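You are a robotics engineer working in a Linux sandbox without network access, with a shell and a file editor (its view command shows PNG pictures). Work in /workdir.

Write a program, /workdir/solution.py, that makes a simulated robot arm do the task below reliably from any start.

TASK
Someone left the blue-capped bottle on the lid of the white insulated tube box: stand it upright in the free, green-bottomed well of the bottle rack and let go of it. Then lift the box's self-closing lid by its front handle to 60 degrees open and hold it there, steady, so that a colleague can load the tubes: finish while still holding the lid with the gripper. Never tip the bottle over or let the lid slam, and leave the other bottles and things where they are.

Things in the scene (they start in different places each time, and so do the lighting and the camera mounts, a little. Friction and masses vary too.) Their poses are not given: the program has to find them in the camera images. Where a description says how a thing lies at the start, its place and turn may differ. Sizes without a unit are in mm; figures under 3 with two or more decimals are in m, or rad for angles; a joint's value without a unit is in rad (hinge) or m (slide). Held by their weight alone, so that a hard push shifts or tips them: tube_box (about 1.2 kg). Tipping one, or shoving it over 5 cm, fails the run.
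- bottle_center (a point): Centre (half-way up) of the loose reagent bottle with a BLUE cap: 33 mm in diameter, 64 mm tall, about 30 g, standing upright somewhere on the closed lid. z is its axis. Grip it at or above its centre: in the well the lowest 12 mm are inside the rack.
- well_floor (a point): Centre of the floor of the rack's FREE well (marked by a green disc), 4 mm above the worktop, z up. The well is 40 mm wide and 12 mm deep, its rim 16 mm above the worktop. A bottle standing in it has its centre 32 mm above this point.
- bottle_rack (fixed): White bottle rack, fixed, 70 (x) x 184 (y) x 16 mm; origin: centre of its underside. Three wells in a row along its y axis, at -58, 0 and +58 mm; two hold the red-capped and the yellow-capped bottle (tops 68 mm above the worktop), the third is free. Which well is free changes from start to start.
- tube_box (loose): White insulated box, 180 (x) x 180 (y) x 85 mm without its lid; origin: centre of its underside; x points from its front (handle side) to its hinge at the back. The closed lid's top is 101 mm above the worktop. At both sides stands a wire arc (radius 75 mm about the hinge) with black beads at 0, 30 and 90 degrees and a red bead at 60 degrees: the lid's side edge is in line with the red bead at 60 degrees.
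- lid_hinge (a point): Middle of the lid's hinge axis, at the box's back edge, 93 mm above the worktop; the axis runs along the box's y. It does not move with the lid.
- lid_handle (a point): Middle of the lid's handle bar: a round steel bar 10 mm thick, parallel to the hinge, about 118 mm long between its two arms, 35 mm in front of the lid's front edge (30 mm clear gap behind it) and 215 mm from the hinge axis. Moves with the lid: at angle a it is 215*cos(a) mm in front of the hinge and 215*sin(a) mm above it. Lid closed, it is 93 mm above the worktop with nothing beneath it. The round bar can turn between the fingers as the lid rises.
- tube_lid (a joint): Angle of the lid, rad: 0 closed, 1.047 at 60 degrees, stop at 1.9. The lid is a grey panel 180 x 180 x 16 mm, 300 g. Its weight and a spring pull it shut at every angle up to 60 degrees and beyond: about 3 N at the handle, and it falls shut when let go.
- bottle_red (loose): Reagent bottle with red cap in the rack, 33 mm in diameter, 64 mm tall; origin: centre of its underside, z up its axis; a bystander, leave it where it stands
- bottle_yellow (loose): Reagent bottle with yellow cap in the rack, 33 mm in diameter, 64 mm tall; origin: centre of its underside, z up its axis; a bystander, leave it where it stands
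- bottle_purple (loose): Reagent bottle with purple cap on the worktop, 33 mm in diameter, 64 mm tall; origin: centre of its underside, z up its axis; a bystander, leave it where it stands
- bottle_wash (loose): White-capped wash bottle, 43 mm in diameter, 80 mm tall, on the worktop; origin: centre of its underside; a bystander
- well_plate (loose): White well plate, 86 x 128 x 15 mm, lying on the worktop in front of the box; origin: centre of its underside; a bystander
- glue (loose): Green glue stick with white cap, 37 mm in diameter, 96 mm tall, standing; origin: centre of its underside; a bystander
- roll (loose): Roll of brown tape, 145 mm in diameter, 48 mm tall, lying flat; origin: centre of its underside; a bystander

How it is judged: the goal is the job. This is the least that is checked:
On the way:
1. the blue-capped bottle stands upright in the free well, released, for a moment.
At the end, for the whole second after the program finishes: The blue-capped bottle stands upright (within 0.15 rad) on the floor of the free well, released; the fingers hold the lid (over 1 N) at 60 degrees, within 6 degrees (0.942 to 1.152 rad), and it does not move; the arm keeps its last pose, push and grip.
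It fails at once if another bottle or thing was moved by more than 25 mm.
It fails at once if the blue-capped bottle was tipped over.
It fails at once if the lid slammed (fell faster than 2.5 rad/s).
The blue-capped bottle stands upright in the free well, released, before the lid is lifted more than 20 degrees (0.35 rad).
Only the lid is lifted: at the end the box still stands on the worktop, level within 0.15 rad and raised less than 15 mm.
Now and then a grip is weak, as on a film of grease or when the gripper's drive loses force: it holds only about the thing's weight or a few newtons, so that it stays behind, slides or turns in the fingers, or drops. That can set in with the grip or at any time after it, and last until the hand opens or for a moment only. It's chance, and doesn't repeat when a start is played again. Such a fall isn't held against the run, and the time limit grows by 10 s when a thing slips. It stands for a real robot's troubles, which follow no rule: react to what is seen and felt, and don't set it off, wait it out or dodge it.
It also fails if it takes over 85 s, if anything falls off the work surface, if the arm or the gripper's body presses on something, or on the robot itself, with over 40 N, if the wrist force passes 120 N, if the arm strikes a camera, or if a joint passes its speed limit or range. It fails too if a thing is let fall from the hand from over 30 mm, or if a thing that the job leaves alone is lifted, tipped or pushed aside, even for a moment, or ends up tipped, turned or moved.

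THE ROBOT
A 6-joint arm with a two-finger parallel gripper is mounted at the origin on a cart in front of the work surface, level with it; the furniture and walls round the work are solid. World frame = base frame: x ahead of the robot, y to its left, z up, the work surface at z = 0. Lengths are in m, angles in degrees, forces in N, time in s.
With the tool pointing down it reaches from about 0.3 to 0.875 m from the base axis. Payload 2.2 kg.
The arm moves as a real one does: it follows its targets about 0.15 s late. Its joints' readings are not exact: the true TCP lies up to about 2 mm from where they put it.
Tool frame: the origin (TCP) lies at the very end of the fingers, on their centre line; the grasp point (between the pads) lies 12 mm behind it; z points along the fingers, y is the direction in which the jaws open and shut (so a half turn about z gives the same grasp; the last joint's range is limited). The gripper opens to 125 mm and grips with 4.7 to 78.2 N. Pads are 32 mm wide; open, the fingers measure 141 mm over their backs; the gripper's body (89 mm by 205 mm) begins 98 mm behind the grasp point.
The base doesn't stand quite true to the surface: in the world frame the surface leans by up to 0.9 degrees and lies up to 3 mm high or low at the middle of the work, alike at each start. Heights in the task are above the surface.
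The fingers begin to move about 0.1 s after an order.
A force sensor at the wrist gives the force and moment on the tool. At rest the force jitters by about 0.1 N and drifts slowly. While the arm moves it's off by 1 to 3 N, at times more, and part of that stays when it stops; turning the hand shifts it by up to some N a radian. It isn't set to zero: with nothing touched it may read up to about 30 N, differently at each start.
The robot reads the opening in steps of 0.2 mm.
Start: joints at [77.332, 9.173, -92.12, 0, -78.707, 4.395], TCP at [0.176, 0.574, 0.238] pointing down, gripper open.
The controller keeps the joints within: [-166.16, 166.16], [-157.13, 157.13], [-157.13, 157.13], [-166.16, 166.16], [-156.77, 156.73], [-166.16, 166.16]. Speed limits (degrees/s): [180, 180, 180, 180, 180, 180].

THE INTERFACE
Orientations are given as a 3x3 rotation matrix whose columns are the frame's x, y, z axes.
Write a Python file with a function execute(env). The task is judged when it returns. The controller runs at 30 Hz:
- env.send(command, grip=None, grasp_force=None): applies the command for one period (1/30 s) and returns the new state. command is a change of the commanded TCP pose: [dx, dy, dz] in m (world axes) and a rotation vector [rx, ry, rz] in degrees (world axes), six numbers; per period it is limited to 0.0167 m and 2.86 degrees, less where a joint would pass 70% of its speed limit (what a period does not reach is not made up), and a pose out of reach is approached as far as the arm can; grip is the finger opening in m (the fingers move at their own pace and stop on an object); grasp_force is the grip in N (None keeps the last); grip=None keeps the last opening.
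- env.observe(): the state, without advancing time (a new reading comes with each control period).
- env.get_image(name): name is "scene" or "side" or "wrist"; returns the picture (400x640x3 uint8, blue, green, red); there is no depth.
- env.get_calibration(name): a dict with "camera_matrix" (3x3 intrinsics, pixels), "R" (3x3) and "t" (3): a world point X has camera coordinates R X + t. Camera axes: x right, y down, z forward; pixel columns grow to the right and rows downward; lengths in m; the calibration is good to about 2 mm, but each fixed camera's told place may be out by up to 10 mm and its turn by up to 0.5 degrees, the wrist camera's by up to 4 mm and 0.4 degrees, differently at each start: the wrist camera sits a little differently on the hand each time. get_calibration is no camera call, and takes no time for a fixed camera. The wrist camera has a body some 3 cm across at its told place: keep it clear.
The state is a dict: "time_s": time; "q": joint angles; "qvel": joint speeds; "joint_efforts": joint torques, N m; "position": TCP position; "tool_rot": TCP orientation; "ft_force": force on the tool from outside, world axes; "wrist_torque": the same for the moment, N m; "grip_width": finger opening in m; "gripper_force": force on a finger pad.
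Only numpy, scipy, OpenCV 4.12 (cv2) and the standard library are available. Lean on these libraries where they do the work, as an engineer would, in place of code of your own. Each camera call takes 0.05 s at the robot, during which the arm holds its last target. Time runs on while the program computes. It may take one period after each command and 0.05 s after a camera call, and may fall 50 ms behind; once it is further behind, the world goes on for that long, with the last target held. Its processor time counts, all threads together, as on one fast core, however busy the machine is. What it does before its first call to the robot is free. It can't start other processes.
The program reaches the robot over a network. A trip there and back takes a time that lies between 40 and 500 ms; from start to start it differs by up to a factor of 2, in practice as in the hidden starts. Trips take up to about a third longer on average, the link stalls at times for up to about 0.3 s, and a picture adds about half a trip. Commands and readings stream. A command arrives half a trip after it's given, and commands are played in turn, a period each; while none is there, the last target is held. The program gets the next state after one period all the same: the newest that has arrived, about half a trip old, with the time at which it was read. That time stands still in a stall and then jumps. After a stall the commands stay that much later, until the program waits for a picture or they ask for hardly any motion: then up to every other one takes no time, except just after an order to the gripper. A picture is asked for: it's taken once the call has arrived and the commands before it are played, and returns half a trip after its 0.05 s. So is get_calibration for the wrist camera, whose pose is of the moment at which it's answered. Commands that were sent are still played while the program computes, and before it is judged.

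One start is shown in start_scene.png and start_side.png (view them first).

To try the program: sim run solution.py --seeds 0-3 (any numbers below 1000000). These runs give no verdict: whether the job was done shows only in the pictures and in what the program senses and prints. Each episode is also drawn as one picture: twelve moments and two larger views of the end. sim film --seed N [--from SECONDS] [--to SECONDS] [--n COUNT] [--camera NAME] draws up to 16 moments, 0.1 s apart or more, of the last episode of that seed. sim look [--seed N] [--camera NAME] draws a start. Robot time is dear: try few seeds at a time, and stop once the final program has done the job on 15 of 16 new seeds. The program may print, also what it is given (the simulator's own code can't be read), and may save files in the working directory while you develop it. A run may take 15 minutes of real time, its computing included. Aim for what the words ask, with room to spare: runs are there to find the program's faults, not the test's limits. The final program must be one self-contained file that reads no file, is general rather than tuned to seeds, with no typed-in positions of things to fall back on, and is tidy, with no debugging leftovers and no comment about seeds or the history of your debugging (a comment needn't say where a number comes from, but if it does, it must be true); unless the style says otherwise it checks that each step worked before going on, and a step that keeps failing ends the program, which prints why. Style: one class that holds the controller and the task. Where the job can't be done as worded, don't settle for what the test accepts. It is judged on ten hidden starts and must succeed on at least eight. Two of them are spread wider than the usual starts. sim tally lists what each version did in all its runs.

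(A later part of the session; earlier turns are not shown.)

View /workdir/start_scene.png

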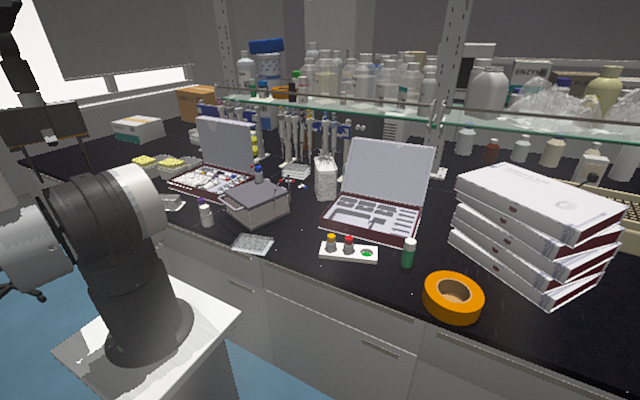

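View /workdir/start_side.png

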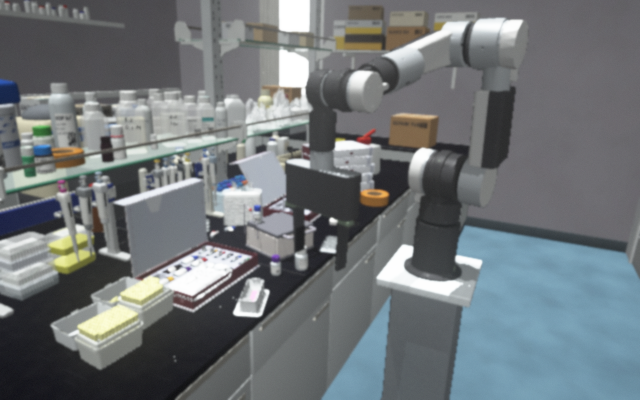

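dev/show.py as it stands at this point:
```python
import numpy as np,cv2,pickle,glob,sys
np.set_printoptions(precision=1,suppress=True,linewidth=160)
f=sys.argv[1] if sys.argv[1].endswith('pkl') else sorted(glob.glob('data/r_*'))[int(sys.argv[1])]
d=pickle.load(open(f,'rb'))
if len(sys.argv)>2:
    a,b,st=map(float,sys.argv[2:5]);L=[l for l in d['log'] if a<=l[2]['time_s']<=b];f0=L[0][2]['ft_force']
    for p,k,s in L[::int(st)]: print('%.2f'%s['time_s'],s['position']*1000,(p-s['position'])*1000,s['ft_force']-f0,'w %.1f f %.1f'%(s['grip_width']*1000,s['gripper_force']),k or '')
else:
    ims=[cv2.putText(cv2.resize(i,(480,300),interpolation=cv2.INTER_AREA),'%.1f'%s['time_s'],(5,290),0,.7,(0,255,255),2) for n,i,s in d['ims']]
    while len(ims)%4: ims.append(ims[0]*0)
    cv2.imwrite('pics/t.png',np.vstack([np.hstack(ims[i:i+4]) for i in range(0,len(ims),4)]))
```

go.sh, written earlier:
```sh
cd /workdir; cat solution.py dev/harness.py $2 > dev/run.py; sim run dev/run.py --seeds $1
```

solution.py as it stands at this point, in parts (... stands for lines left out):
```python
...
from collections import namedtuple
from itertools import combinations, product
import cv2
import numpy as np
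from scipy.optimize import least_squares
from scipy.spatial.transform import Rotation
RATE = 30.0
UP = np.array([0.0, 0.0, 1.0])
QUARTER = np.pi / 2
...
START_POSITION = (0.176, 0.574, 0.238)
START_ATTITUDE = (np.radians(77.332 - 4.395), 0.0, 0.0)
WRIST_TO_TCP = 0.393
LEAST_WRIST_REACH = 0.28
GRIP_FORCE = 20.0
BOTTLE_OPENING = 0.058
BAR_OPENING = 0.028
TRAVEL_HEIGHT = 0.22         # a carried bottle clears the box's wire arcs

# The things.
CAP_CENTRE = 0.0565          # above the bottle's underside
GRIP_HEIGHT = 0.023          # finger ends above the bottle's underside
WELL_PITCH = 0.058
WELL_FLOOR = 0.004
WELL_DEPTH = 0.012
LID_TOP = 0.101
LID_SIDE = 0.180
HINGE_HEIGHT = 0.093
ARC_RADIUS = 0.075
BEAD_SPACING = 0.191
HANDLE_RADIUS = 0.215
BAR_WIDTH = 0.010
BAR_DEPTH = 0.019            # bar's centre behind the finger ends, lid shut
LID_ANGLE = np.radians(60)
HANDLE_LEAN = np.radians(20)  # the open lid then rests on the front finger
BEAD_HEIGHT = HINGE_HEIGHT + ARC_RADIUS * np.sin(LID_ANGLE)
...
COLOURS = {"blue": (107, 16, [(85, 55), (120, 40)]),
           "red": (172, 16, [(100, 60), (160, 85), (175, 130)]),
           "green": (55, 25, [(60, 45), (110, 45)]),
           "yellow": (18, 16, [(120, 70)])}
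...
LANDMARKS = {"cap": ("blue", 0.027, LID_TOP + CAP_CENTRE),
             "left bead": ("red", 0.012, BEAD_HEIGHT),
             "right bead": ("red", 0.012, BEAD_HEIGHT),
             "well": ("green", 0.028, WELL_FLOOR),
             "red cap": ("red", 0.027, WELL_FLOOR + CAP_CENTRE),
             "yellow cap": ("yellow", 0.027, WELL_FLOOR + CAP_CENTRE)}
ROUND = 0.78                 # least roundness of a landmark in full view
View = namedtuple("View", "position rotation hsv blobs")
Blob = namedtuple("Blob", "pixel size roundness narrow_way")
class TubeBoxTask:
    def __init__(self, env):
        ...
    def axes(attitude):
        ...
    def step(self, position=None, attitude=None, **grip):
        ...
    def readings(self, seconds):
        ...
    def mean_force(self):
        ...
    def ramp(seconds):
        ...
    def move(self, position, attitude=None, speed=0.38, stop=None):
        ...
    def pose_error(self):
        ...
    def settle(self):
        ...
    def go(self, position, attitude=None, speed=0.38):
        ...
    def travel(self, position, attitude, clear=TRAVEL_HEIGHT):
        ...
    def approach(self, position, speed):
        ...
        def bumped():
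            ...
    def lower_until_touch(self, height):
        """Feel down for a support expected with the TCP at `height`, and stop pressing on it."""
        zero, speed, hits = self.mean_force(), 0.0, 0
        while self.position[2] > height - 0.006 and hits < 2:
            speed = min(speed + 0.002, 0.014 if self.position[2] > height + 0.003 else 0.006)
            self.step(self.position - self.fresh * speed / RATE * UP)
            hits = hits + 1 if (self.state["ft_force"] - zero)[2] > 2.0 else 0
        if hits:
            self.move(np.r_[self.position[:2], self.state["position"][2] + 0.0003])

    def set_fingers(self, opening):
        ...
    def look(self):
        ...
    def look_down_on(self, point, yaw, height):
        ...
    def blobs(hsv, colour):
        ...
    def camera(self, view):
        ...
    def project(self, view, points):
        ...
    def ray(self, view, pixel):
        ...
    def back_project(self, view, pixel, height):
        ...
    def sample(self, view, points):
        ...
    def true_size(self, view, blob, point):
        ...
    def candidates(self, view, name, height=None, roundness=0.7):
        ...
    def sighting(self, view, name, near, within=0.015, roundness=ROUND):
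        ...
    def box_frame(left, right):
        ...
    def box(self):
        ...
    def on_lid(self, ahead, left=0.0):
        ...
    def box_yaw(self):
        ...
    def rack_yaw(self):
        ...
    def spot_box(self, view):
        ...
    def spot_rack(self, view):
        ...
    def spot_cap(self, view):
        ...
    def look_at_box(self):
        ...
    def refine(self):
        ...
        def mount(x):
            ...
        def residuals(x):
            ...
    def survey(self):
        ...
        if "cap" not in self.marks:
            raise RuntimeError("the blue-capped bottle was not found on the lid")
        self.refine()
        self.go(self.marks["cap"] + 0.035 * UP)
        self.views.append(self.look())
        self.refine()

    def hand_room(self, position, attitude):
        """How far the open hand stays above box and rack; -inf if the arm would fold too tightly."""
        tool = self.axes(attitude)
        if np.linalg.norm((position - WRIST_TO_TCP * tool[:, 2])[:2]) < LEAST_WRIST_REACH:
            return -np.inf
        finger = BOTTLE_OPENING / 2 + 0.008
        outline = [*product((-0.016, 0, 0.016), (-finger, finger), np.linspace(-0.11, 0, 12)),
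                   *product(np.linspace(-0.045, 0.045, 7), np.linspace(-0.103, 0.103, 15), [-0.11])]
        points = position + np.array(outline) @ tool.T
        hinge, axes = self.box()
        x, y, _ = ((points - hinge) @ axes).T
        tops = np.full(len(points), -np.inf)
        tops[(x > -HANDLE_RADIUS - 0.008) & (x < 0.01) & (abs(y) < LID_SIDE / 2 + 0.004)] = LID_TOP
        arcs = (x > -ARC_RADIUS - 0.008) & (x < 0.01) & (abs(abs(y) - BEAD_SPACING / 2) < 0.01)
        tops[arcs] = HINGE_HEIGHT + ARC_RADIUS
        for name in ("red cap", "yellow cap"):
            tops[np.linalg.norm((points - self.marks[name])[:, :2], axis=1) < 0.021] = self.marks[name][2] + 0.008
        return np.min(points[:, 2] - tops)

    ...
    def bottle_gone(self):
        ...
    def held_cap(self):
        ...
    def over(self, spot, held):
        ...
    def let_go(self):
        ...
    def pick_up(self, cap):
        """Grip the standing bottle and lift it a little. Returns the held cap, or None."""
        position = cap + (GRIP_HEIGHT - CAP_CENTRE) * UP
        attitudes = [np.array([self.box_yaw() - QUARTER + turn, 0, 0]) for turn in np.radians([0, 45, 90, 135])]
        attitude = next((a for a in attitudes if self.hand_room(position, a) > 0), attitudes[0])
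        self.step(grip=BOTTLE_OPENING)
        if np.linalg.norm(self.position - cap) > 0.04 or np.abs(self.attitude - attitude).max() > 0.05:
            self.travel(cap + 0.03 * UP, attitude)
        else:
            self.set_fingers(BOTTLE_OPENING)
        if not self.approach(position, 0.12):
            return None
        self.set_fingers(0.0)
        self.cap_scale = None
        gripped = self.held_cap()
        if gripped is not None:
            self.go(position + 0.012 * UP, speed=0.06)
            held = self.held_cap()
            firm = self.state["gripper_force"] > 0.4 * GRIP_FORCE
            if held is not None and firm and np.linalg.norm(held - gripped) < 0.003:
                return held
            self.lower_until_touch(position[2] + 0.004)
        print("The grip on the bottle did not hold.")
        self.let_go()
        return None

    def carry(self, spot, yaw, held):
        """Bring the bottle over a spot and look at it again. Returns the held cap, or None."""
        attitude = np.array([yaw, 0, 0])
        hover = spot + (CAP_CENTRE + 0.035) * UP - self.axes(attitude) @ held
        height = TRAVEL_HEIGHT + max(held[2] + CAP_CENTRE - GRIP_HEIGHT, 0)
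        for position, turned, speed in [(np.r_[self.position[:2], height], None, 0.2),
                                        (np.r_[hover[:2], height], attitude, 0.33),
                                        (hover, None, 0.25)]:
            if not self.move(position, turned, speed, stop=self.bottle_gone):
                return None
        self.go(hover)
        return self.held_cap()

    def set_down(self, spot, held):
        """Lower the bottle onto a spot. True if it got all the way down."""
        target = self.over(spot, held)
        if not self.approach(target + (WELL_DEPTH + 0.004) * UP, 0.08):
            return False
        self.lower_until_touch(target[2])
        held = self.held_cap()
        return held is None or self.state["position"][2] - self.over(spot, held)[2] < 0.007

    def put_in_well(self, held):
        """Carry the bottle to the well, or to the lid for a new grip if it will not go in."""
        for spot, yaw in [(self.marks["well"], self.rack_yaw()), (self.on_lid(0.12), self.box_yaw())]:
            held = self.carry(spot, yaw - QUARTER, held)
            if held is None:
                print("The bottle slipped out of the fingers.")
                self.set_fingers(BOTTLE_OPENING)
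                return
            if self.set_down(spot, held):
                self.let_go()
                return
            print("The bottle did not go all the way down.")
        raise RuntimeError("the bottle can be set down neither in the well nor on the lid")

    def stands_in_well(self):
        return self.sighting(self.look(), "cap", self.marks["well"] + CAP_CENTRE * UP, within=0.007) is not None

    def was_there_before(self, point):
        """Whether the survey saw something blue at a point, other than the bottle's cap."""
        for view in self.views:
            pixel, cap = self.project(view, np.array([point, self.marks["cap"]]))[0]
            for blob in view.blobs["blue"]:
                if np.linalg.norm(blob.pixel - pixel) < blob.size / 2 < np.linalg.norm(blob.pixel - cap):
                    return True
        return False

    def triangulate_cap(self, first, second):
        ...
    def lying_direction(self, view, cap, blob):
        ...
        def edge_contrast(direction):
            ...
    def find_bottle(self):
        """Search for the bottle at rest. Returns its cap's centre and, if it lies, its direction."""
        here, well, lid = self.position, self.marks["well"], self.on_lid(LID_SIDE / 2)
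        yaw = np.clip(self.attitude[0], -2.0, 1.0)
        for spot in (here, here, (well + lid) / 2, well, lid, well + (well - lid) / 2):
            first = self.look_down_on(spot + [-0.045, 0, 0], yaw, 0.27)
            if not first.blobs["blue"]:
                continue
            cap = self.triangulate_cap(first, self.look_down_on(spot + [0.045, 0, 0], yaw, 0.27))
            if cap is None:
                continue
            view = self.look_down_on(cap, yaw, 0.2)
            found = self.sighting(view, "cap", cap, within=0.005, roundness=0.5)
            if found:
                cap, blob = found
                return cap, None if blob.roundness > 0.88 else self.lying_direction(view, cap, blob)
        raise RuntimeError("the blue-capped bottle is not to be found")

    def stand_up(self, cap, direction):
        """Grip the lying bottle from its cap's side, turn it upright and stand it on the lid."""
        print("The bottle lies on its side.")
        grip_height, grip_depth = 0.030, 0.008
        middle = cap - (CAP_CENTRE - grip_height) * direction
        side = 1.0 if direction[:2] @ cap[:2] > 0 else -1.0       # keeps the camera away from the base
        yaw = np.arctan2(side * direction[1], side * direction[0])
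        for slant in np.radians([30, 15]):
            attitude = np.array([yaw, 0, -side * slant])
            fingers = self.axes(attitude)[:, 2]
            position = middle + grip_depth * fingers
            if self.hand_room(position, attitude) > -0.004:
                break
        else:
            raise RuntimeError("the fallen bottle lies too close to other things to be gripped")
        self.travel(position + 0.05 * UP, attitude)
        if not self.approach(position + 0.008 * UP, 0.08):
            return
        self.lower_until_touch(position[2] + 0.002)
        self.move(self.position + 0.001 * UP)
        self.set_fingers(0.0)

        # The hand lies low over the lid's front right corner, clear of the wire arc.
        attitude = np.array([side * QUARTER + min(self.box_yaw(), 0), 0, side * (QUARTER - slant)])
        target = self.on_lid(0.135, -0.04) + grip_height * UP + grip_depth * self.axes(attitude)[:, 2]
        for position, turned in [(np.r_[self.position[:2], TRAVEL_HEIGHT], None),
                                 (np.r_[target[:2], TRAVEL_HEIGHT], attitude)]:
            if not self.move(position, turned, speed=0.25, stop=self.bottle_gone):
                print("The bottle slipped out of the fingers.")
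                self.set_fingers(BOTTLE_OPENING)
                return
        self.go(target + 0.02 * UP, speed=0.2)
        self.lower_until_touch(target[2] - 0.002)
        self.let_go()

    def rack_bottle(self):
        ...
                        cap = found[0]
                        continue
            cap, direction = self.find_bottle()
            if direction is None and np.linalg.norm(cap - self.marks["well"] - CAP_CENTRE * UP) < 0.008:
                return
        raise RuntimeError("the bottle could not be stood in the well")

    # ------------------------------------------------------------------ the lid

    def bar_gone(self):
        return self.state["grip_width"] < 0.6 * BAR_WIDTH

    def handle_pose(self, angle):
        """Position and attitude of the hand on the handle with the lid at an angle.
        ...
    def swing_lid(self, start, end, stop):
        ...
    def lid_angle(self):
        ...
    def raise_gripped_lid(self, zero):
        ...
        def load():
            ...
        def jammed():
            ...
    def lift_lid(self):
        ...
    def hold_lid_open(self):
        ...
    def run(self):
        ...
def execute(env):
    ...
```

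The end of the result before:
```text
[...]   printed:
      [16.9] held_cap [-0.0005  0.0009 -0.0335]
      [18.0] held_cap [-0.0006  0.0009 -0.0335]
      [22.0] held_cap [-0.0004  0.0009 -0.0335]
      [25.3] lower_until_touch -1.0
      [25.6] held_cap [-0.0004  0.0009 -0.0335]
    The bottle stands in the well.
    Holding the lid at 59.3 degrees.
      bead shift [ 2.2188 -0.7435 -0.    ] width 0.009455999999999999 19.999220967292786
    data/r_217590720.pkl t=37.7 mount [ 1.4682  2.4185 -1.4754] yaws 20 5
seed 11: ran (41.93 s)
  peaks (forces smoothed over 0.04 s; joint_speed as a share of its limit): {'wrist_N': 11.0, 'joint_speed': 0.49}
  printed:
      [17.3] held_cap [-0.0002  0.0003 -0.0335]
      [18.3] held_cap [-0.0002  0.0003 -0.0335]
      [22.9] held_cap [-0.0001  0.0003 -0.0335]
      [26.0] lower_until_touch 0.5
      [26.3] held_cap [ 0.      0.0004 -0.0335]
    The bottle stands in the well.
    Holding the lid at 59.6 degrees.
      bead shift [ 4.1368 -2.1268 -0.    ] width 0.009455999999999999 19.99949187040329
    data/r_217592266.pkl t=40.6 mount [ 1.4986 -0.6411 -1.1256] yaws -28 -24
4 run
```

```bash
cd /workdir; cat > dev/hookA.py <<'E'
def _hook(t):
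    e=t.env;send=e.send;st={'n':None}
    def s2(c,**k):
        s=t.state
        if st['n'] is None and s['gripper_force']>5 and s['position'][1]<-0.10 and s['position'][2]>.15: st['n']=0
        if st['n'] is not None and st['n']<=8:
            k=dict(grip=.04 if st['n']<8 else 0.0);st['n']+=1
        return send(c,**k)
    e.send=s2
E
sh dev/go.sh 1,4 dev/hookA.py
```

```text
seed 1: ran (74.83 s, 0.07 s of it while the program computed)
  peaks (forces smoothed over 0.04 s; joint_speed as a share of its limit): {'wrist_N': 15.66, 'joint_speed': 0.65}
  printed:
      [16.8] held_cap [-0.0011  0.0006 -0.0335]
      [17.8] held_cap [-0.0011  0.0006 -0.0335]
    The bottle slipped out of the fingers.
      [23.6] triangulate_cap [ 0.4962 -0.3028  0.0192]
      [24.9] find_bottle (array([ 0.4958, -0.3026,  0.0192]), array([-0.577 , -0.8167, -0.    ]))
    The bottle lies on its side.
      [32.6] lower_until_touch -4.0
      [42.1] lower_until_touch -1.8
      [47.5] triangulate_cap [ 0.5534 -0.0003  0.1594]
      [48.9] find_bottle (array([0.553 , 0.0001, 0.1594]), None)
      [52.7] held_cap [ 0.0006  0.0001 -0.0335]
      [53.6] held_cap [ 0.0006  0.0001 -0.0335]
      [58.2] held_cap [ 0.0013  0.0001 -0.0335]
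      [60.5] lower_until_touch 5.9
      [60.8] held_cap [ 0.0013  0.0001 -0.0335]
    The bottle stands in the well.
    Holding the lid at 59.1 degrees.
      bead shift [ 3.208  -2.2046  0.    ] width 0.009455999999999999 19.999988079071045
    data/r_217683742.pkl t=73.4 mount [0.0642 2.6249 0.0189] yaws -17 -1
seed 4: ran (81.98 s, 0.07 s of it while the program computed)
  peaks (forces smoothed over 0.04 s; joint_speed as a share of its limit): {'wrist_N': 62.37, 'joint_speed': 0.64}
  printed:
      [16.2] held_cap [-0.0001 -0.0003 -0.0335]
      [17.2] held_cap [-0.     -0.0003 -0.0335]
    The bottle slipped out of the fingers.
      [22.9] triangulate_cap [ 0.5473 -0.2962  0.0146]
      [24.2] find_bottle (array([ 0.5467, -0.2964,  0.0146]), array([-0.5363, -0.8441, -0.    ]))
    The bottle lies on its side.
    The hand met something on its way in.
      [33.9] triangulate_cap [ 0.546  -0.2967  0.0182]
      [35.2] find_bottle (array([ 0.5461, -0.2961,  0.0182]), array([-0.4713, -0.882 ,  0.    ]))
    The bottle lies on its side.
    The hand met something on its way in.
      [45.9] triangulate_cap [ 0.5463 -0.2972  0.0153]
      [47.3] find_bottle (array([ 0.5464, -0.2965,  0.0153]), array([-0.4886, -0.8725, -0.    ]))
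    The bottle lies on its side.
    The hand met something on its way in.
      [57.8] triangulate_cap [ 0.5457 -0.2969  0.017 ]
      [59.1] find_bottle (array([ 0.5461, -0.2958,  0.017 ]), array([-0.5059, -0.8626,  0.    ]))
    The bottle lies on its side.
    The hand met something on its way in.
      [67.0] triangulate_cap [ 0.5457 -0.2967  0.0175]
      [68.4] find_bottle (array([ 0.546 , -0.2961,  0.0175]), array([-0.4678, -0.8838,  0.    ]))
    The bottle lies on its side.
    The hand met something on its way in.
      [79.0] triangulate_cap [ 0.5464 -0.2971  0.0168]
      [80.3] find_bottle (array([ 0.5466, -0.2965,  0.0168]), array([-0.4671, -0.8842, -0.    ]))
    Stopped: the bottle could not be stood in the well
    'NoneType' object is not subscriptable
    data/r_217690301.pkl t=80.6 mount [-2.2116 -0.1247 -0.6313] yaws 8 20
seed 1 drawn, picture: /workdir/pics/film_19_1.png
seed 4 drawn, picture: /workdir/pics/film_19_4.png
2 run
```

```bash
cd /workdir; python3 dev/show.py data/r_217683742.pkl 29 33.5 4;  python3 dev/show.py data/r_217683742.pkl 58 61 3; python3 dev/show.py data/r_217690301.pkl 27 30 3; python3 - <<'E'
import pickle,cv2,numpy as np
a=pickle.load(open('data/r_217683742.pkl','rb'))['ims'];b=pickle.load(open('data/r_217690301.pkl','rb'))['ims']
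cv2.imwrite('pics/t.png',np.vstack([np.hstack([a[k][1] for k in (8,10,13)]),np.hstack([b[k][1] for k in (8,10,13)])]))
E
sim film --seed 1 --from 28 --to 45 --n 12 --camera scene
```

View /workdir/pics/t.png

```text
29.02 [ 512.6 -277.4   86.7] [  0.8  -0.3 -24.4] [0. 0. 0.] w 57.9 f 0.0 
29.16 [ 512.3 -277.2   68. ] [ 1.1 -0.5 -5.7] [-1.   0.6 -0.8] w 57.9 f 0.0 
29.29 [ 513.4 -278.1   64. ] [ 0.   0.4 -1.7] [-1.  -0.1  0.8] w 57.9 f 0.0 
29.43 [ 514.  -278.5   63.9] [-0.6  0.9 -1.6] [-1.   0.4  1.1] w 57.9 f 0.0 
29.56 [ 514.2 -278.8   64. ] [-0.8  1.1 -4.8] [-0.4  0.3  1.3] w 57.9 f 0.0 
29.69 [ 513.8 -278.3   62.9] [ -0.4   0.6 -11.5] [-0.7  0.5  1.1] w 57.9 f 0.0 
29.82 [ 514.  -278.4   58.8] [ -0.5   0.7 -17.6] [-0.8  0.2  1.5] w 57.9 f 0.0 
29.96 [ 513.5 -278.2   50.5] [ -0.1   0.5 -19.3] [0.  0.5 1. ] w 57.9 f 0.0 
30.09 [ 513.3 -278.    40.3] [  0.1   0.3 -16.9] [-0.6  0.8  0.7] w 57.9 f 0.0 
30.23 [ 513.2 -277.9   30.6] [  0.2   0.2 -10.3] [-0.6  0.3  0.8] w 57.9 f 0.0 
30.35 [ 513.1 -277.8   23.9] [ 0.3  0.2 -3.6] [-0.1  0.1  0.6] w 57.9 f 0.0 
30.49 [ 513.3 -277.9   21.2] [ 0.1  0.3 -0.9] [-0.4  0.5  0.5] w 57.9 f 0.0 
30.62 [ 513.6 -278.2   21.2] [-0.2  0.5 -0.9] [-0.6  0.3  1.3] w 57.9 f 0.0 
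30.75 [ 513.6 -278.2   21.1] [-0.2  0.6 -0.8] [-0.9  0.4  1. ] w 57.9 f 0.0 
30.89 [ 513.6 -278.2   21. ] [-0.1  0.5 -1.4] [-0.7  0.5  1.4] w 57.9 f 0.0 
31.02 [ 513.5 -278.1   20.8] [-0.1  0.4 -2.9] [-0.8  0.4  0.9] w 57.9 f 0.0 
31.15 [ 513.6 -278.2   20.1] [-0.2  0.5 -3.4] [-0.8  0.5  1. ] w 57.9 f 0.0 
31.29 [ 513.6 -278.2   18.3] [-0.2  0.5 -2.5] [-0.7  0.4  1.3] w 57.9 f 0.0 
31.43 [ 513.3 -277.9   16.9] [ 0.1  0.2 -1.9] [-0.9  0.2  1.4] w 57.9 f 0.0 
31.56 [ 513.4 -278.    16.2] [-0.   0.3 -2. ] [-0.6  0.3  1.4] w 57.9 f 0.0 
31.69 [ 513.5 -278.    15.4] [-0.   0.3 -2. ] [-1.1  0.2  0.9] w 57.9 f 0.0 
31.82 [ 513.5 -278.    14.7] [-0.1  0.3 -2.1] [-1.1  0.3  1.4] w 57.9 f 0.0 
31.95 [ 513.5 -278.1   13.9] [-0.   0.4 -2.1] [-1.   0.5  1. ] w 57.9 f 0.0 
32.09 [ 513.4 -278.2   13. ] [ 0.   0.5 -2. ] [-0.9  0.5  1. ] w 57.9 f 0.0 
32.23 [ 513.5 -278.2   12.2] [-0.   0.5 -2. ] [-1.1  0.1  1. ] w 57.9 f 0.0 
32.36 [ 513.5 -278.2   11.5] [-0.   0.5 -2. ] [-1.1  0.4  1.4] w 57.9 f 0.0 
32.49 [ 513.5 -278.2   10.7] [-0.1  0.5 -2.1] [-1.   0.5  1.2] w 57.9 f 0.0 
32.62 [ 513.5 -278.2    9.9] [-0.1  0.5 -1.4] [-1.   0.3  1. ] w 57.9 f 0.0 
32.76 [ 513.5 -278.2    9.1] [-0.1  0.5  0.1] [-1.1  0.4  1.4] w 57.9 f 0.0 {'grip': 0.0, 'grasp_force': 20.0}
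32.89 [ 513.3 -278.     8.9] [0.1 0.3 0.3] [-0.7  0.4  1.4] w 57.9 f 0.0 
33.02 [ 513.3 -278.     8.9] [0.1 0.3 0.3] [-0.8  0.4  1.2] w 44.9 f 0.0 
33.16 [ 513.3 -278.     8.9] [0.1 0.4 0.3] [-0.9  0.4  0.9] w 32.1 f 20.0 
33.29 [ 513.4 -278.2    9.2] [-0.   0.5  1.7] [-0.7  0.2  1. ] w 32.1 f 20.0 
33.42 [ 513.5 -278.2    9.4] [-0.1  0.5 13.9] [-1.   0.4  0.7] w 32.1 f 20.0 
58.24 [ 411.3 -474.9   63.8] [-0.2  0.7 -1.5] [0. 0. 0.] w 31.3 f 20.0 
58.33 [ 411.1 -474.8   63.4] [-0.1  0.7 -6.5] [0.3 0.3 0.3] w 31.3 f 20.0 
58.44 [ 411.2 -474.9   63.1] [ -0.2   1.2 -13.7] [-0.1  0.1  1. ] w 31.3 f 20.0 
58.53 [ 411.7 -475.3   60.5] [ -0.7   1.7 -16.4] [ 0.7 -0.1  1.2] w 31.3 f 20.0 
58.64 [ 410.9 -474.6   53.4] [ 0.1  1.  -9.7] [ 0.4 -1.   1.1] w 31.3 f 20.0 
58.74 [ 410.  -473.7   46.7] [ 1.   0.2 -3. ] [ 0.3 -0.6  0.1] w 31.3 f 20.0 
58.84 [ 409.8 -473.5   44. ] [ 1.2 -0.1 -0.3] [ 0.4  0.1 -0.6] w 31.3 f 20.0 
58.94 [ 410.6 -474.3   44.3] [ 0.4  0.7 -0.6] [0.4 0.1 0.8] w 31.3 f 20.0 
59.04 [ 410.4 -474.1   44. ] [ 0.6  0.5 -0.3] [-0.  -0.1  0. ] w 31.3 f 20.0 
59.14 [ 410.7 -474.4   44.2] [ 0.4  0.8 -0.5] [ 0.5 -0.2  0.4] w 31.3 f 20.0 
59.24 [ 410.5 -474.2   44. ] [ 0.5  0.6 -0.5] [-0.1 -0.   0. ] w 31.3 f 20.0 
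59.34 [ 410.7 -474.3   44.2] [ 0.3  0.8 -1.5] [ 0.1 -0.2  0.4] w 31.3 f 20.0 
59.43 [ 410.6 -474.3   44.1] [ 0.4  0.8 -2.7] [ 0.3 -0.1  0.1] w 31.3 f 20.0 
59.54 [ 411.1 -474.6   44.1] [-0.1  1.1 -4.1] [ 0.5 -0.   0.5] w 31.3 f 20.0 
59.64 [ 411.4 -474.5   43.1] [-0.4  0.9 -4.5] [0.6 0.2 0.4] w 31.3 f 20.0 
59.73 [ 411.2 -474.2   41.6] [-0.2  0.6 -4.4] [0.1 0.  0.5] w 31.3 f 20.0 
59.83 [ 411.1 -474.    40. ] [-0.1  0.4 -4.2] [ 0.   0.1 -0. ] w 31.3 f 20.0 
59.93 [ 411.1 -474.    38.5] [-0.1  0.4 -4.2] [ 0.4 -0.4  0.4] w 31.3 f 20.0 
60.04 [ 411.1 -474.    37. ] [-0.1  0.4 -4. ] [-0.1 -0.3  0.3] w 31.3 f 20.0 
60.14 [ 411.1 -474.    35.6] [-0.1  0.4 -4. ] [-0.2 -0.2 -0.2] w 31.3 f 20.0 
60.24 [ 411.1 -474.    34.2] [-0.   0.4 -3.7] [-0.3 -0.4  0.6] w 31.3 f 20.0 
60.34 [ 411.3 -474.2   33.7] [-0.3  0.6 -3.9] [-0.2  1.1  6.5] w 31.3 f 20.0 
60.44 [ 411.3 -474.2   33.6] [-0.3  0.7 -2.5] [-1.4  2.5 12.7] w 31.3 f 20.1 
60.54 [ 411.3 -474.3   33.6] [-0.3  0.7  0.4] [-1.7  3.5 16.2] w 31.3 f 20.1 
60.87 [ 411.3 -474.2   33.7] [-0.3  0.6  0.3] [-0.7  0.7  5. ] w 31.3 f 20.0 
60.97 [ 411.3 -474.2   33.7] [-0.2  0.7  0.2] [-0.2  0.5  3.8] w 31.3 f 20.0 
27.01 [ 561.4 -269.9  218.9] [ 1.7 -0.8  1.1] [0. 0. 0.] w 57.9 f 0.0 
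27.11 [ 562.3 -270.5  218.7] [ 0.8 -0.1 -3.9] [-0.5 -0.4 -0. ] w 57.9 f 0.0 
27.21 [ 562.9 -270.6  218.8] [  0.2  -0.  -17.9] [ 0.3 -0.1  0.4] w 57.9 f 0.0 
27.31 [ 563.4 -270.6  217.5] [ -0.3  -0.1 -37. ] [-0.4  0.2  0.9] w 57.9 f 0.0 
27.41 [ 564.8 -271.7  209.1] [ -1.7   1.1 -53. ] [ 0.2 -0.6  1.2] w 57.9 f 0.0 
27.51 [ 564.1 -271.5  190.6] [ -1.1   0.8 -60.4] [ 0.3 -0.8  1.1] w 57.9 f 0.0 
27.61 [ 563.2 -271.   166.9] [ -0.2   0.3 -61.9] [-1.9 -1.9  1.2] w 57.9 f 0.0 
27.71 [ 563.1 -270.9  141.7] [  0.    0.2 -58.7] [ 0.1 -0.5 -0.4] w 57.9 f 0.0 
27.81 [ 562.8 -270.7  116.3] [  0.3   0.1 -49.6] [-0.7  0.1  1. ] w 57.9 f 0.0 
27.91 [ 562.4 -270.4   92.8] [  0.7  -0.2 -34.5] [ 0.4 -0.6  0.9] w 57.9 f 0.0 
28.01 [ 562.  -270.2   73.9] [  1.1  -0.5 -16.2] [-0.6 -0.4 -1. ] w 57.9 f 0.0 
28.11 [ 562.  -270.3   62.5] [ 1.  -0.4 -4.8] [ 0.1  0.3 -1.5] w 57.9 f 0.0 
28.21 [ 562.8 -270.8   59.4] [ 0.3  0.1 -1.7] [-0.4 -0.2 -0.6] w 57.9 f 0.0 
28.31 [ 563.7 -271.5   59.6] [-0.6  0.8 -1.9] [ 0.3 -0.8  0.5] w 57.9 f 0.0 
28.41 [ 563.6 -271.4   59.3] [-0.5  0.8 -1.8] [-0.1 -0.4  0.1] w 57.9 f 0.0 
28.51 [ 563.9 -271.7   59.4] [-0.8  1.  -4.9] [ 0.1 -0.7  0.2] w 57.9 f 0.0 
28.61 [ 563.5 -271.4   58.7] [-0.5  0.8 -9.6] [-0.4 -0.4  0.5] w 57.9 f 0.0 
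28.71 [ 563.7 -271.3   56.7] [ -0.6   0.7 -14.8] [-0.1 -0.7  1. ] w 57.9 f 0.0 
28.81 [ 563.5 -271.2   52. ] [ -0.5   0.6 -18. ] [ 0.3 -0.1  0.1] w 57.9 f 0.0 
28.91 [ 563.2 -271.1   45.3] [ -0.1   0.5 -18.7] [0.4 0.3 0.1] w 57.9 f 0.0 
29.01 [ 563.  -271.    37.6] [  0.1   0.3 -17.2] [-0.1  0.  -0.3] w 57.9 f 0.0 
29.11 [ 563.5 -271.    34. ] [ -0.4   0.3 -15.9] [-8.4 -2.  26. ] w 57.9 f 12.1 
29.21 [ 563.8 -271.1   33.3] [-0.8  0.4 -7.8] [-18.4  -3.4  52.1] w 57.9 f 24.7 
29.31 [ 564.  -271.2   33.1] [-1.   0.5  4.5] [-21.7  -3.3  60.3] w 57.7 f 28.8 
29.41 [ 564.1 -271.1   33.3] [-1.1  0.5 16.4] [-14.9  -1.   41. ] w 57.9 f 19.7 
29.51 [ 563.7 -271.3   34.3] [-0.6  0.6 22.8] [ 0.5  1.3 -0.3] w 57.9 f 0.1 
29.61 [ 561.7 -272.2   42.1] [ 1.4  1.6 15.6] [-1.   0.1 -0.2] w 57.9 f 0.0 
29.71 [ 562.6 -271.4   52.4] [0.4 0.8 5.3] [ 0.9 -0.4  1.5] w 57.9 f 0.0 
29.81 [ 562.7 -271.4   56.3] [0.3 0.7 1.4] [ 0.3 -1.   0.6] w 57.9 f 0.0 
29.91 [ 562.4 -270.7   56.7] [0.7 0.  1. ] [-0.  -0.6  0.1] w 57.9 f 0.0 
picture: /workdir/pics/part_2_1.png
```

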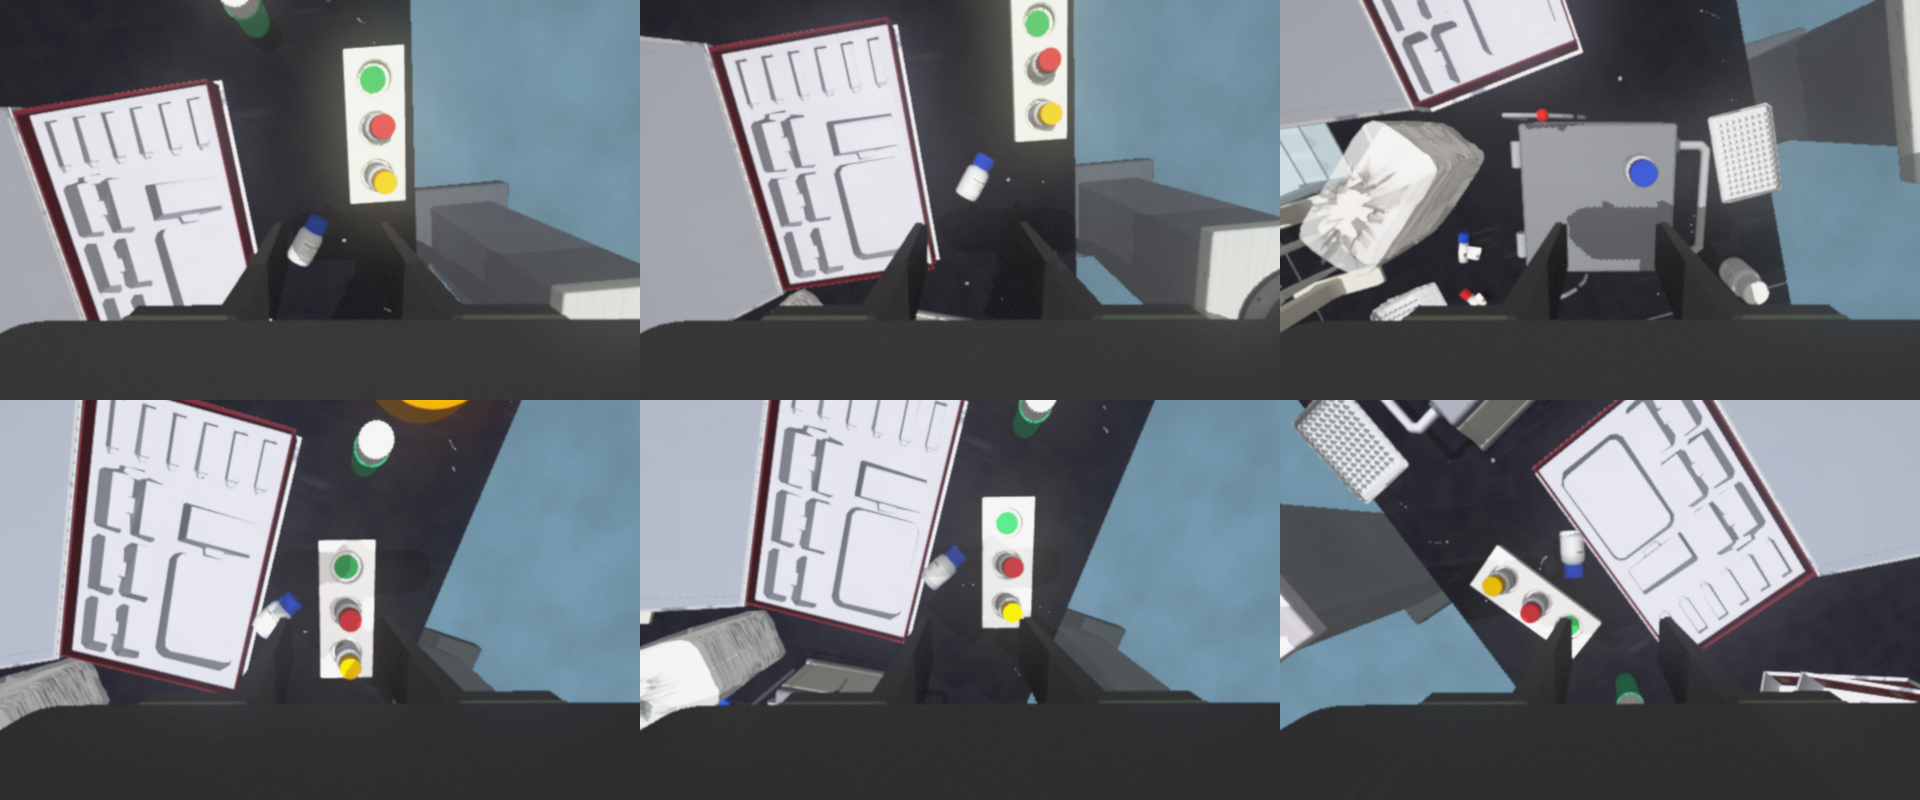

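```bash
cd /workdir; python3 - <<'E'
s=open('solution.py').read()
def rep(a,b):
    global s
    assert a in s,a
    s=s.replace(a,b)
def between(a,b,new):
    global s
    s=s[:s.index(a)]+new+s[s.index(b):]
rep('''        zero, speed, hits = self.mean_force(), 0.0, 0
''','''        zero, speed, hits = self.mean_force(), 0.0, 0
''')
rep("0.014 if self.position[2] > height + 0.003 else 0.006","0.015 if self.position[2] > height + 0.005 else 0.006")
rep("def hand_room(self, position, attitude):","def hand_room(self, position, attitude, opening):")
rep("finger = BOTTLE_OPENING / 2 + 0.008","finger = opening / 2 + 0.008")
rep("self.hand_room(position, a) > 0)","self.hand_room(position, a, BOTTLE_OPENING) > 0)")
rep("hover = spot + (CAP_CENTRE + 0.035) * UP","hover = spot + (CAP_CENTRE + 0.030) * UP")
rep("WELL_DEPTH = 0.012\n","")
between("    def set_down","    def was_there_before",'''    def set_down(self, spot, held):
        """Lower the bottle onto a spot. True if it got all the way down, not onto the well's rim."""
        target = self.over(spot, held)
        self.move(np.r_[target[:2], self.position[2]])
        self.settle()
        self.lower_until_touch(target[2])
        held = self.held_cap()
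        return held is None or self.state["position"][2] - self.over(spot, held)[2] < 0.007

    def put_in_well(self, held):
        """Carry the bottle to the well, or to the lid for a new grip if it will not go in.
        Returns where its cap should now be, or None if it fell."""
        for spot, yaw in [(self.marks["well"], self.rack_yaw()), (self.on_lid(0.12), self.box_yaw())]:
            held = self.carry(spot, yaw - QUARTER, held)
            if held is None:
                print("The bottle slipped out of the fingers.")
                self.set_fingers(BOTTLE_OPENING)
                return None
            if self.set_down(spot, held):
                self.let_go()
                return spot + CAP_CENTRE * UP
            print("The bottle did not go all the way down.")
        raise RuntimeError("the bottle can be set down neither in the well nor on the lid")

''')
rep('''            view = self.look_down_on(cap, yaw, 0.2)
''','''            for support in (lid[2], well[2] - WELL_FLOOR):
                for height in (support + CAP_CENTRE, support + BOTTLE_RADIUS):
                    if abs(cap[2] - height) < 0.007:
                        cap[2] = height
            view = self.look_down_on(cap, yaw, 0.2)
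''')
rep("GRIP_HEIGHT = ","BOTTLE_RADIUS = 0.0165\nGRIP_HEIGHT = ")
between("    def stand_up","    # ------------------------------------------------------------------ the lid",'''    def grip_lying(self, cap, direction):
        """Grip the lying bottle from its cap's side, nearer the cap if the fingers have no room.
        Returns how far from its underside it is held."""
        side = 1.0 if direction[:2] @ cap[:2] > 0 else -1.0       # keeps the camera away from the base
        yaw = np.arctan2(side * direction[1], side * direction[0])
        for grip_height, opening in [(0.034, 0.050), (0.046, 0.043)]:
            for slant in np.radians([30, 15]):
                attitude = np.array([yaw, 0, -side * slant])
                position = (cap - (CAP_CENTRE - grip_height) * direction
                            + LYING_DEPTH * self.axes(attitude)[:, 2])
                if self.hand_room(position, attitude, opening) > -0.004:
                    break
            else:
                continue
            self.step(grip=opening)
            above = position + 0.05 * UP
            if np.linalg.norm(self.position - above) > 0.04:
                self.travel(above, attitude)
            else:
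                self.go(above, attitude)
            self.lower_until_touch(position[2] + 0.003)
            if self.position[2] < position[2] + 0.006:
                self.move(self.position + 0.001 * UP)
                self.set_fingers(0.0)
                return grip_height
            self.go(above)
        raise RuntimeError("the fallen bottle lies too close to other things to be gripped")

    def stand_up(self, cap, direction):
        """Turn the lying bottle upright and stand it on the lid, with the hand over it afterwards.
        Returns where its cap should now be, or None if it fell."""
        print("The bottle lies on its side.")
        grip_height = self.grip_lying(cap, direction)
        # A quarter turn about the jaws' axis; the hand ends low beside the box, clear of the wire arc.
        nod = self.attitude[2]
        side = -np.sign(nod)
        attitude = np.array([side * QUARTER + min(self.box_yaw(), 0), 0, nod + side * QUARTER])
        spot = self.on_lid(0.135, -0.04)
        target = spot + grip_height * UP + LYING_DEPTH * self.axes(attitude)[:, 2]
        for position, turned in [(np.r_[self.position[:2], TRAVEL_HEIGHT], None),
                                 (np.r_[target[:2], TRAVEL_HEIGHT], attitude)]:
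            if not self.move(position, turned, speed=0.25, stop=self.bottle_gone):
                print("The bottle slipped out of the fingers.")
                self.set_fingers(BOTTLE_OPENING)
                return None
        self.go(target + 0.015 * UP, speed=0.2)
        self.lower_until_touch(target[2] - 0.002)
        self.let_go()
        cap = spot + CAP_CENTRE * UP
        self.travel(cap + 0.035 * UP, np.array([self.box_yaw() - QUARTER, 0, 0]))
        return cap

    def rack_bottle(self):
        """Get the bottle into the well, from wherever and however each try has left it."""
        cap, direction = self.marks["cap"], None
        for _ in range(6):
            if direction is not None:
                expected = self.stand_up(cap, direction)
            else:
                held = self.pick_up(cap)
                expected = cap if held is None else self.put_in_well(held)
            found = None
            if expected is not None:
                found = self.sighting(self.look(), "cap", expected, within=0.015, roundness=0.86)
            cap, direction = (found[0], None) if found else self.find_bottle()
            if direction is None and np.linalg.norm(cap - self.marks["well"] - CAP_CENTRE * UP) < 0.007:
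                return
        raise RuntimeError("the bottle could not be stood in the well")

''')
rep("WELL_PITCH = ","LYING_DEPTH = 0.008          # finger ends beyond a lying bottle's axis\nWELL_PITCH = ")
open('solution.py','w').write(s)
E
cat > dev/hookB.py <<'E'
def _hook(t):
    e=t.env;send=e.send;st={'n':None,'m':None}
    def s2(c,**k):
        s=t.state
        if st['n'] is None and s['gripper_force']>5 and s['position'][2]>.175: st['n']=0
        if st['n'] is not None and st['n']<=8:
            k=dict(grip=.04 if st['n']<8 else 0.0);st['n']+=1
        if st['m'] is None and s['gripper_force']>5 and s['grip_width']<.012 and s['position'][2]>.079: st['m']=0
        if st['m'] is not None and st['m']<=25:
            k=dict(grip=.02 if st['m']<25 else 0.0);st['m']+=1
        return send(c,**k)
    e.send=s2
E
sh dev/go.sh 4 dev/hookA.py; sh dev/go.sh 6 dev/hookB.py
```

```text
seed 4: ran (74.25 s, 0.06 s of it while the program computed)
  peaks (forces smoothed over 0.04 s; joint_speed as a share of its limit): {'wrist_N': 13.79, 'joint_speed': 0.63}
  printed:
      [16.2] held_cap [-0.0001 -0.0003 -0.0335]
      [17.2] held_cap [-0.     -0.0003 -0.0335]
    The bottle slipped out of the fingers.
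      [22.7] triangulate_cap [ 0.5472 -0.2962  0.0148]
      [24.0] find_bottle (array([ 0.5467, -0.2963,  0.0164]), array([-0.5297, -0.8482, -0.    ]))
    The bottle lies on its side.
      [30.9] lower_until_touch 16.4
      [37.6] lower_until_touch -4.7
      [46.0] lower_until_touch -0.2
      [52.5] held_cap [ 0.0002  0.0008 -0.0335]
      [53.5] held_cap [ 0.0002  0.0008 -0.0335]
      [57.3] held_cap [ 0.0003  0.0008 -0.0335]
      [60.6] lower_until_touch 2.4
      [60.8] held_cap [ 0.0006  0.0007 -0.0335]
    The bottle stands in the well.
    Holding the lid at 59.3 degrees.
      bead shift [ 2.2828 -1.73    0.    ] width 0.009455999999999999 19.999301433563232
    data/r_217867499.pkl t=72.8 mount [-2.2116 -0.1247 -0.6313] yaws 8 20
seed 4 drawn, picture: /workdir/pics/film_20_4.png
1 run
seed 6: ran (38.29 s)
  peaks (forces smoothed over 0.04 s; joint_speed as a share of its limit): {'wrist_N': 4.83, 'joint_speed': 0.49}
  printed:
      [17.3] held_cap [-0.0004  0.0008 -0.0335]
      [18.3] held_cap [-0.0005  0.0008 -0.0335]
    The bottle slipped out of the fingers.
      [23.2] triangulate_cap None
      [26.2] triangulate_cap None
      [29.4] triangulate_cap None
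      [35.2] triangulate_cap [0.6573 0.0658 0.1248]
      [36.7] find_bottle (array([0.6559, 0.0662, 0.1248]), array([0.9253, 0.3792, 0.    ]))
    The bottle lies on its side.
    Stopped: the fallen bottle lies too close to other things to be gripped
    'NoneType' object is not subscriptable
    data/r_217908188.pkl t=36.9 mount [-1.2711 -0.7282  1.4762] yaws -3 3
seed 6 drawn, picture: /workdir/pics/film_21_6.png
1 run
```

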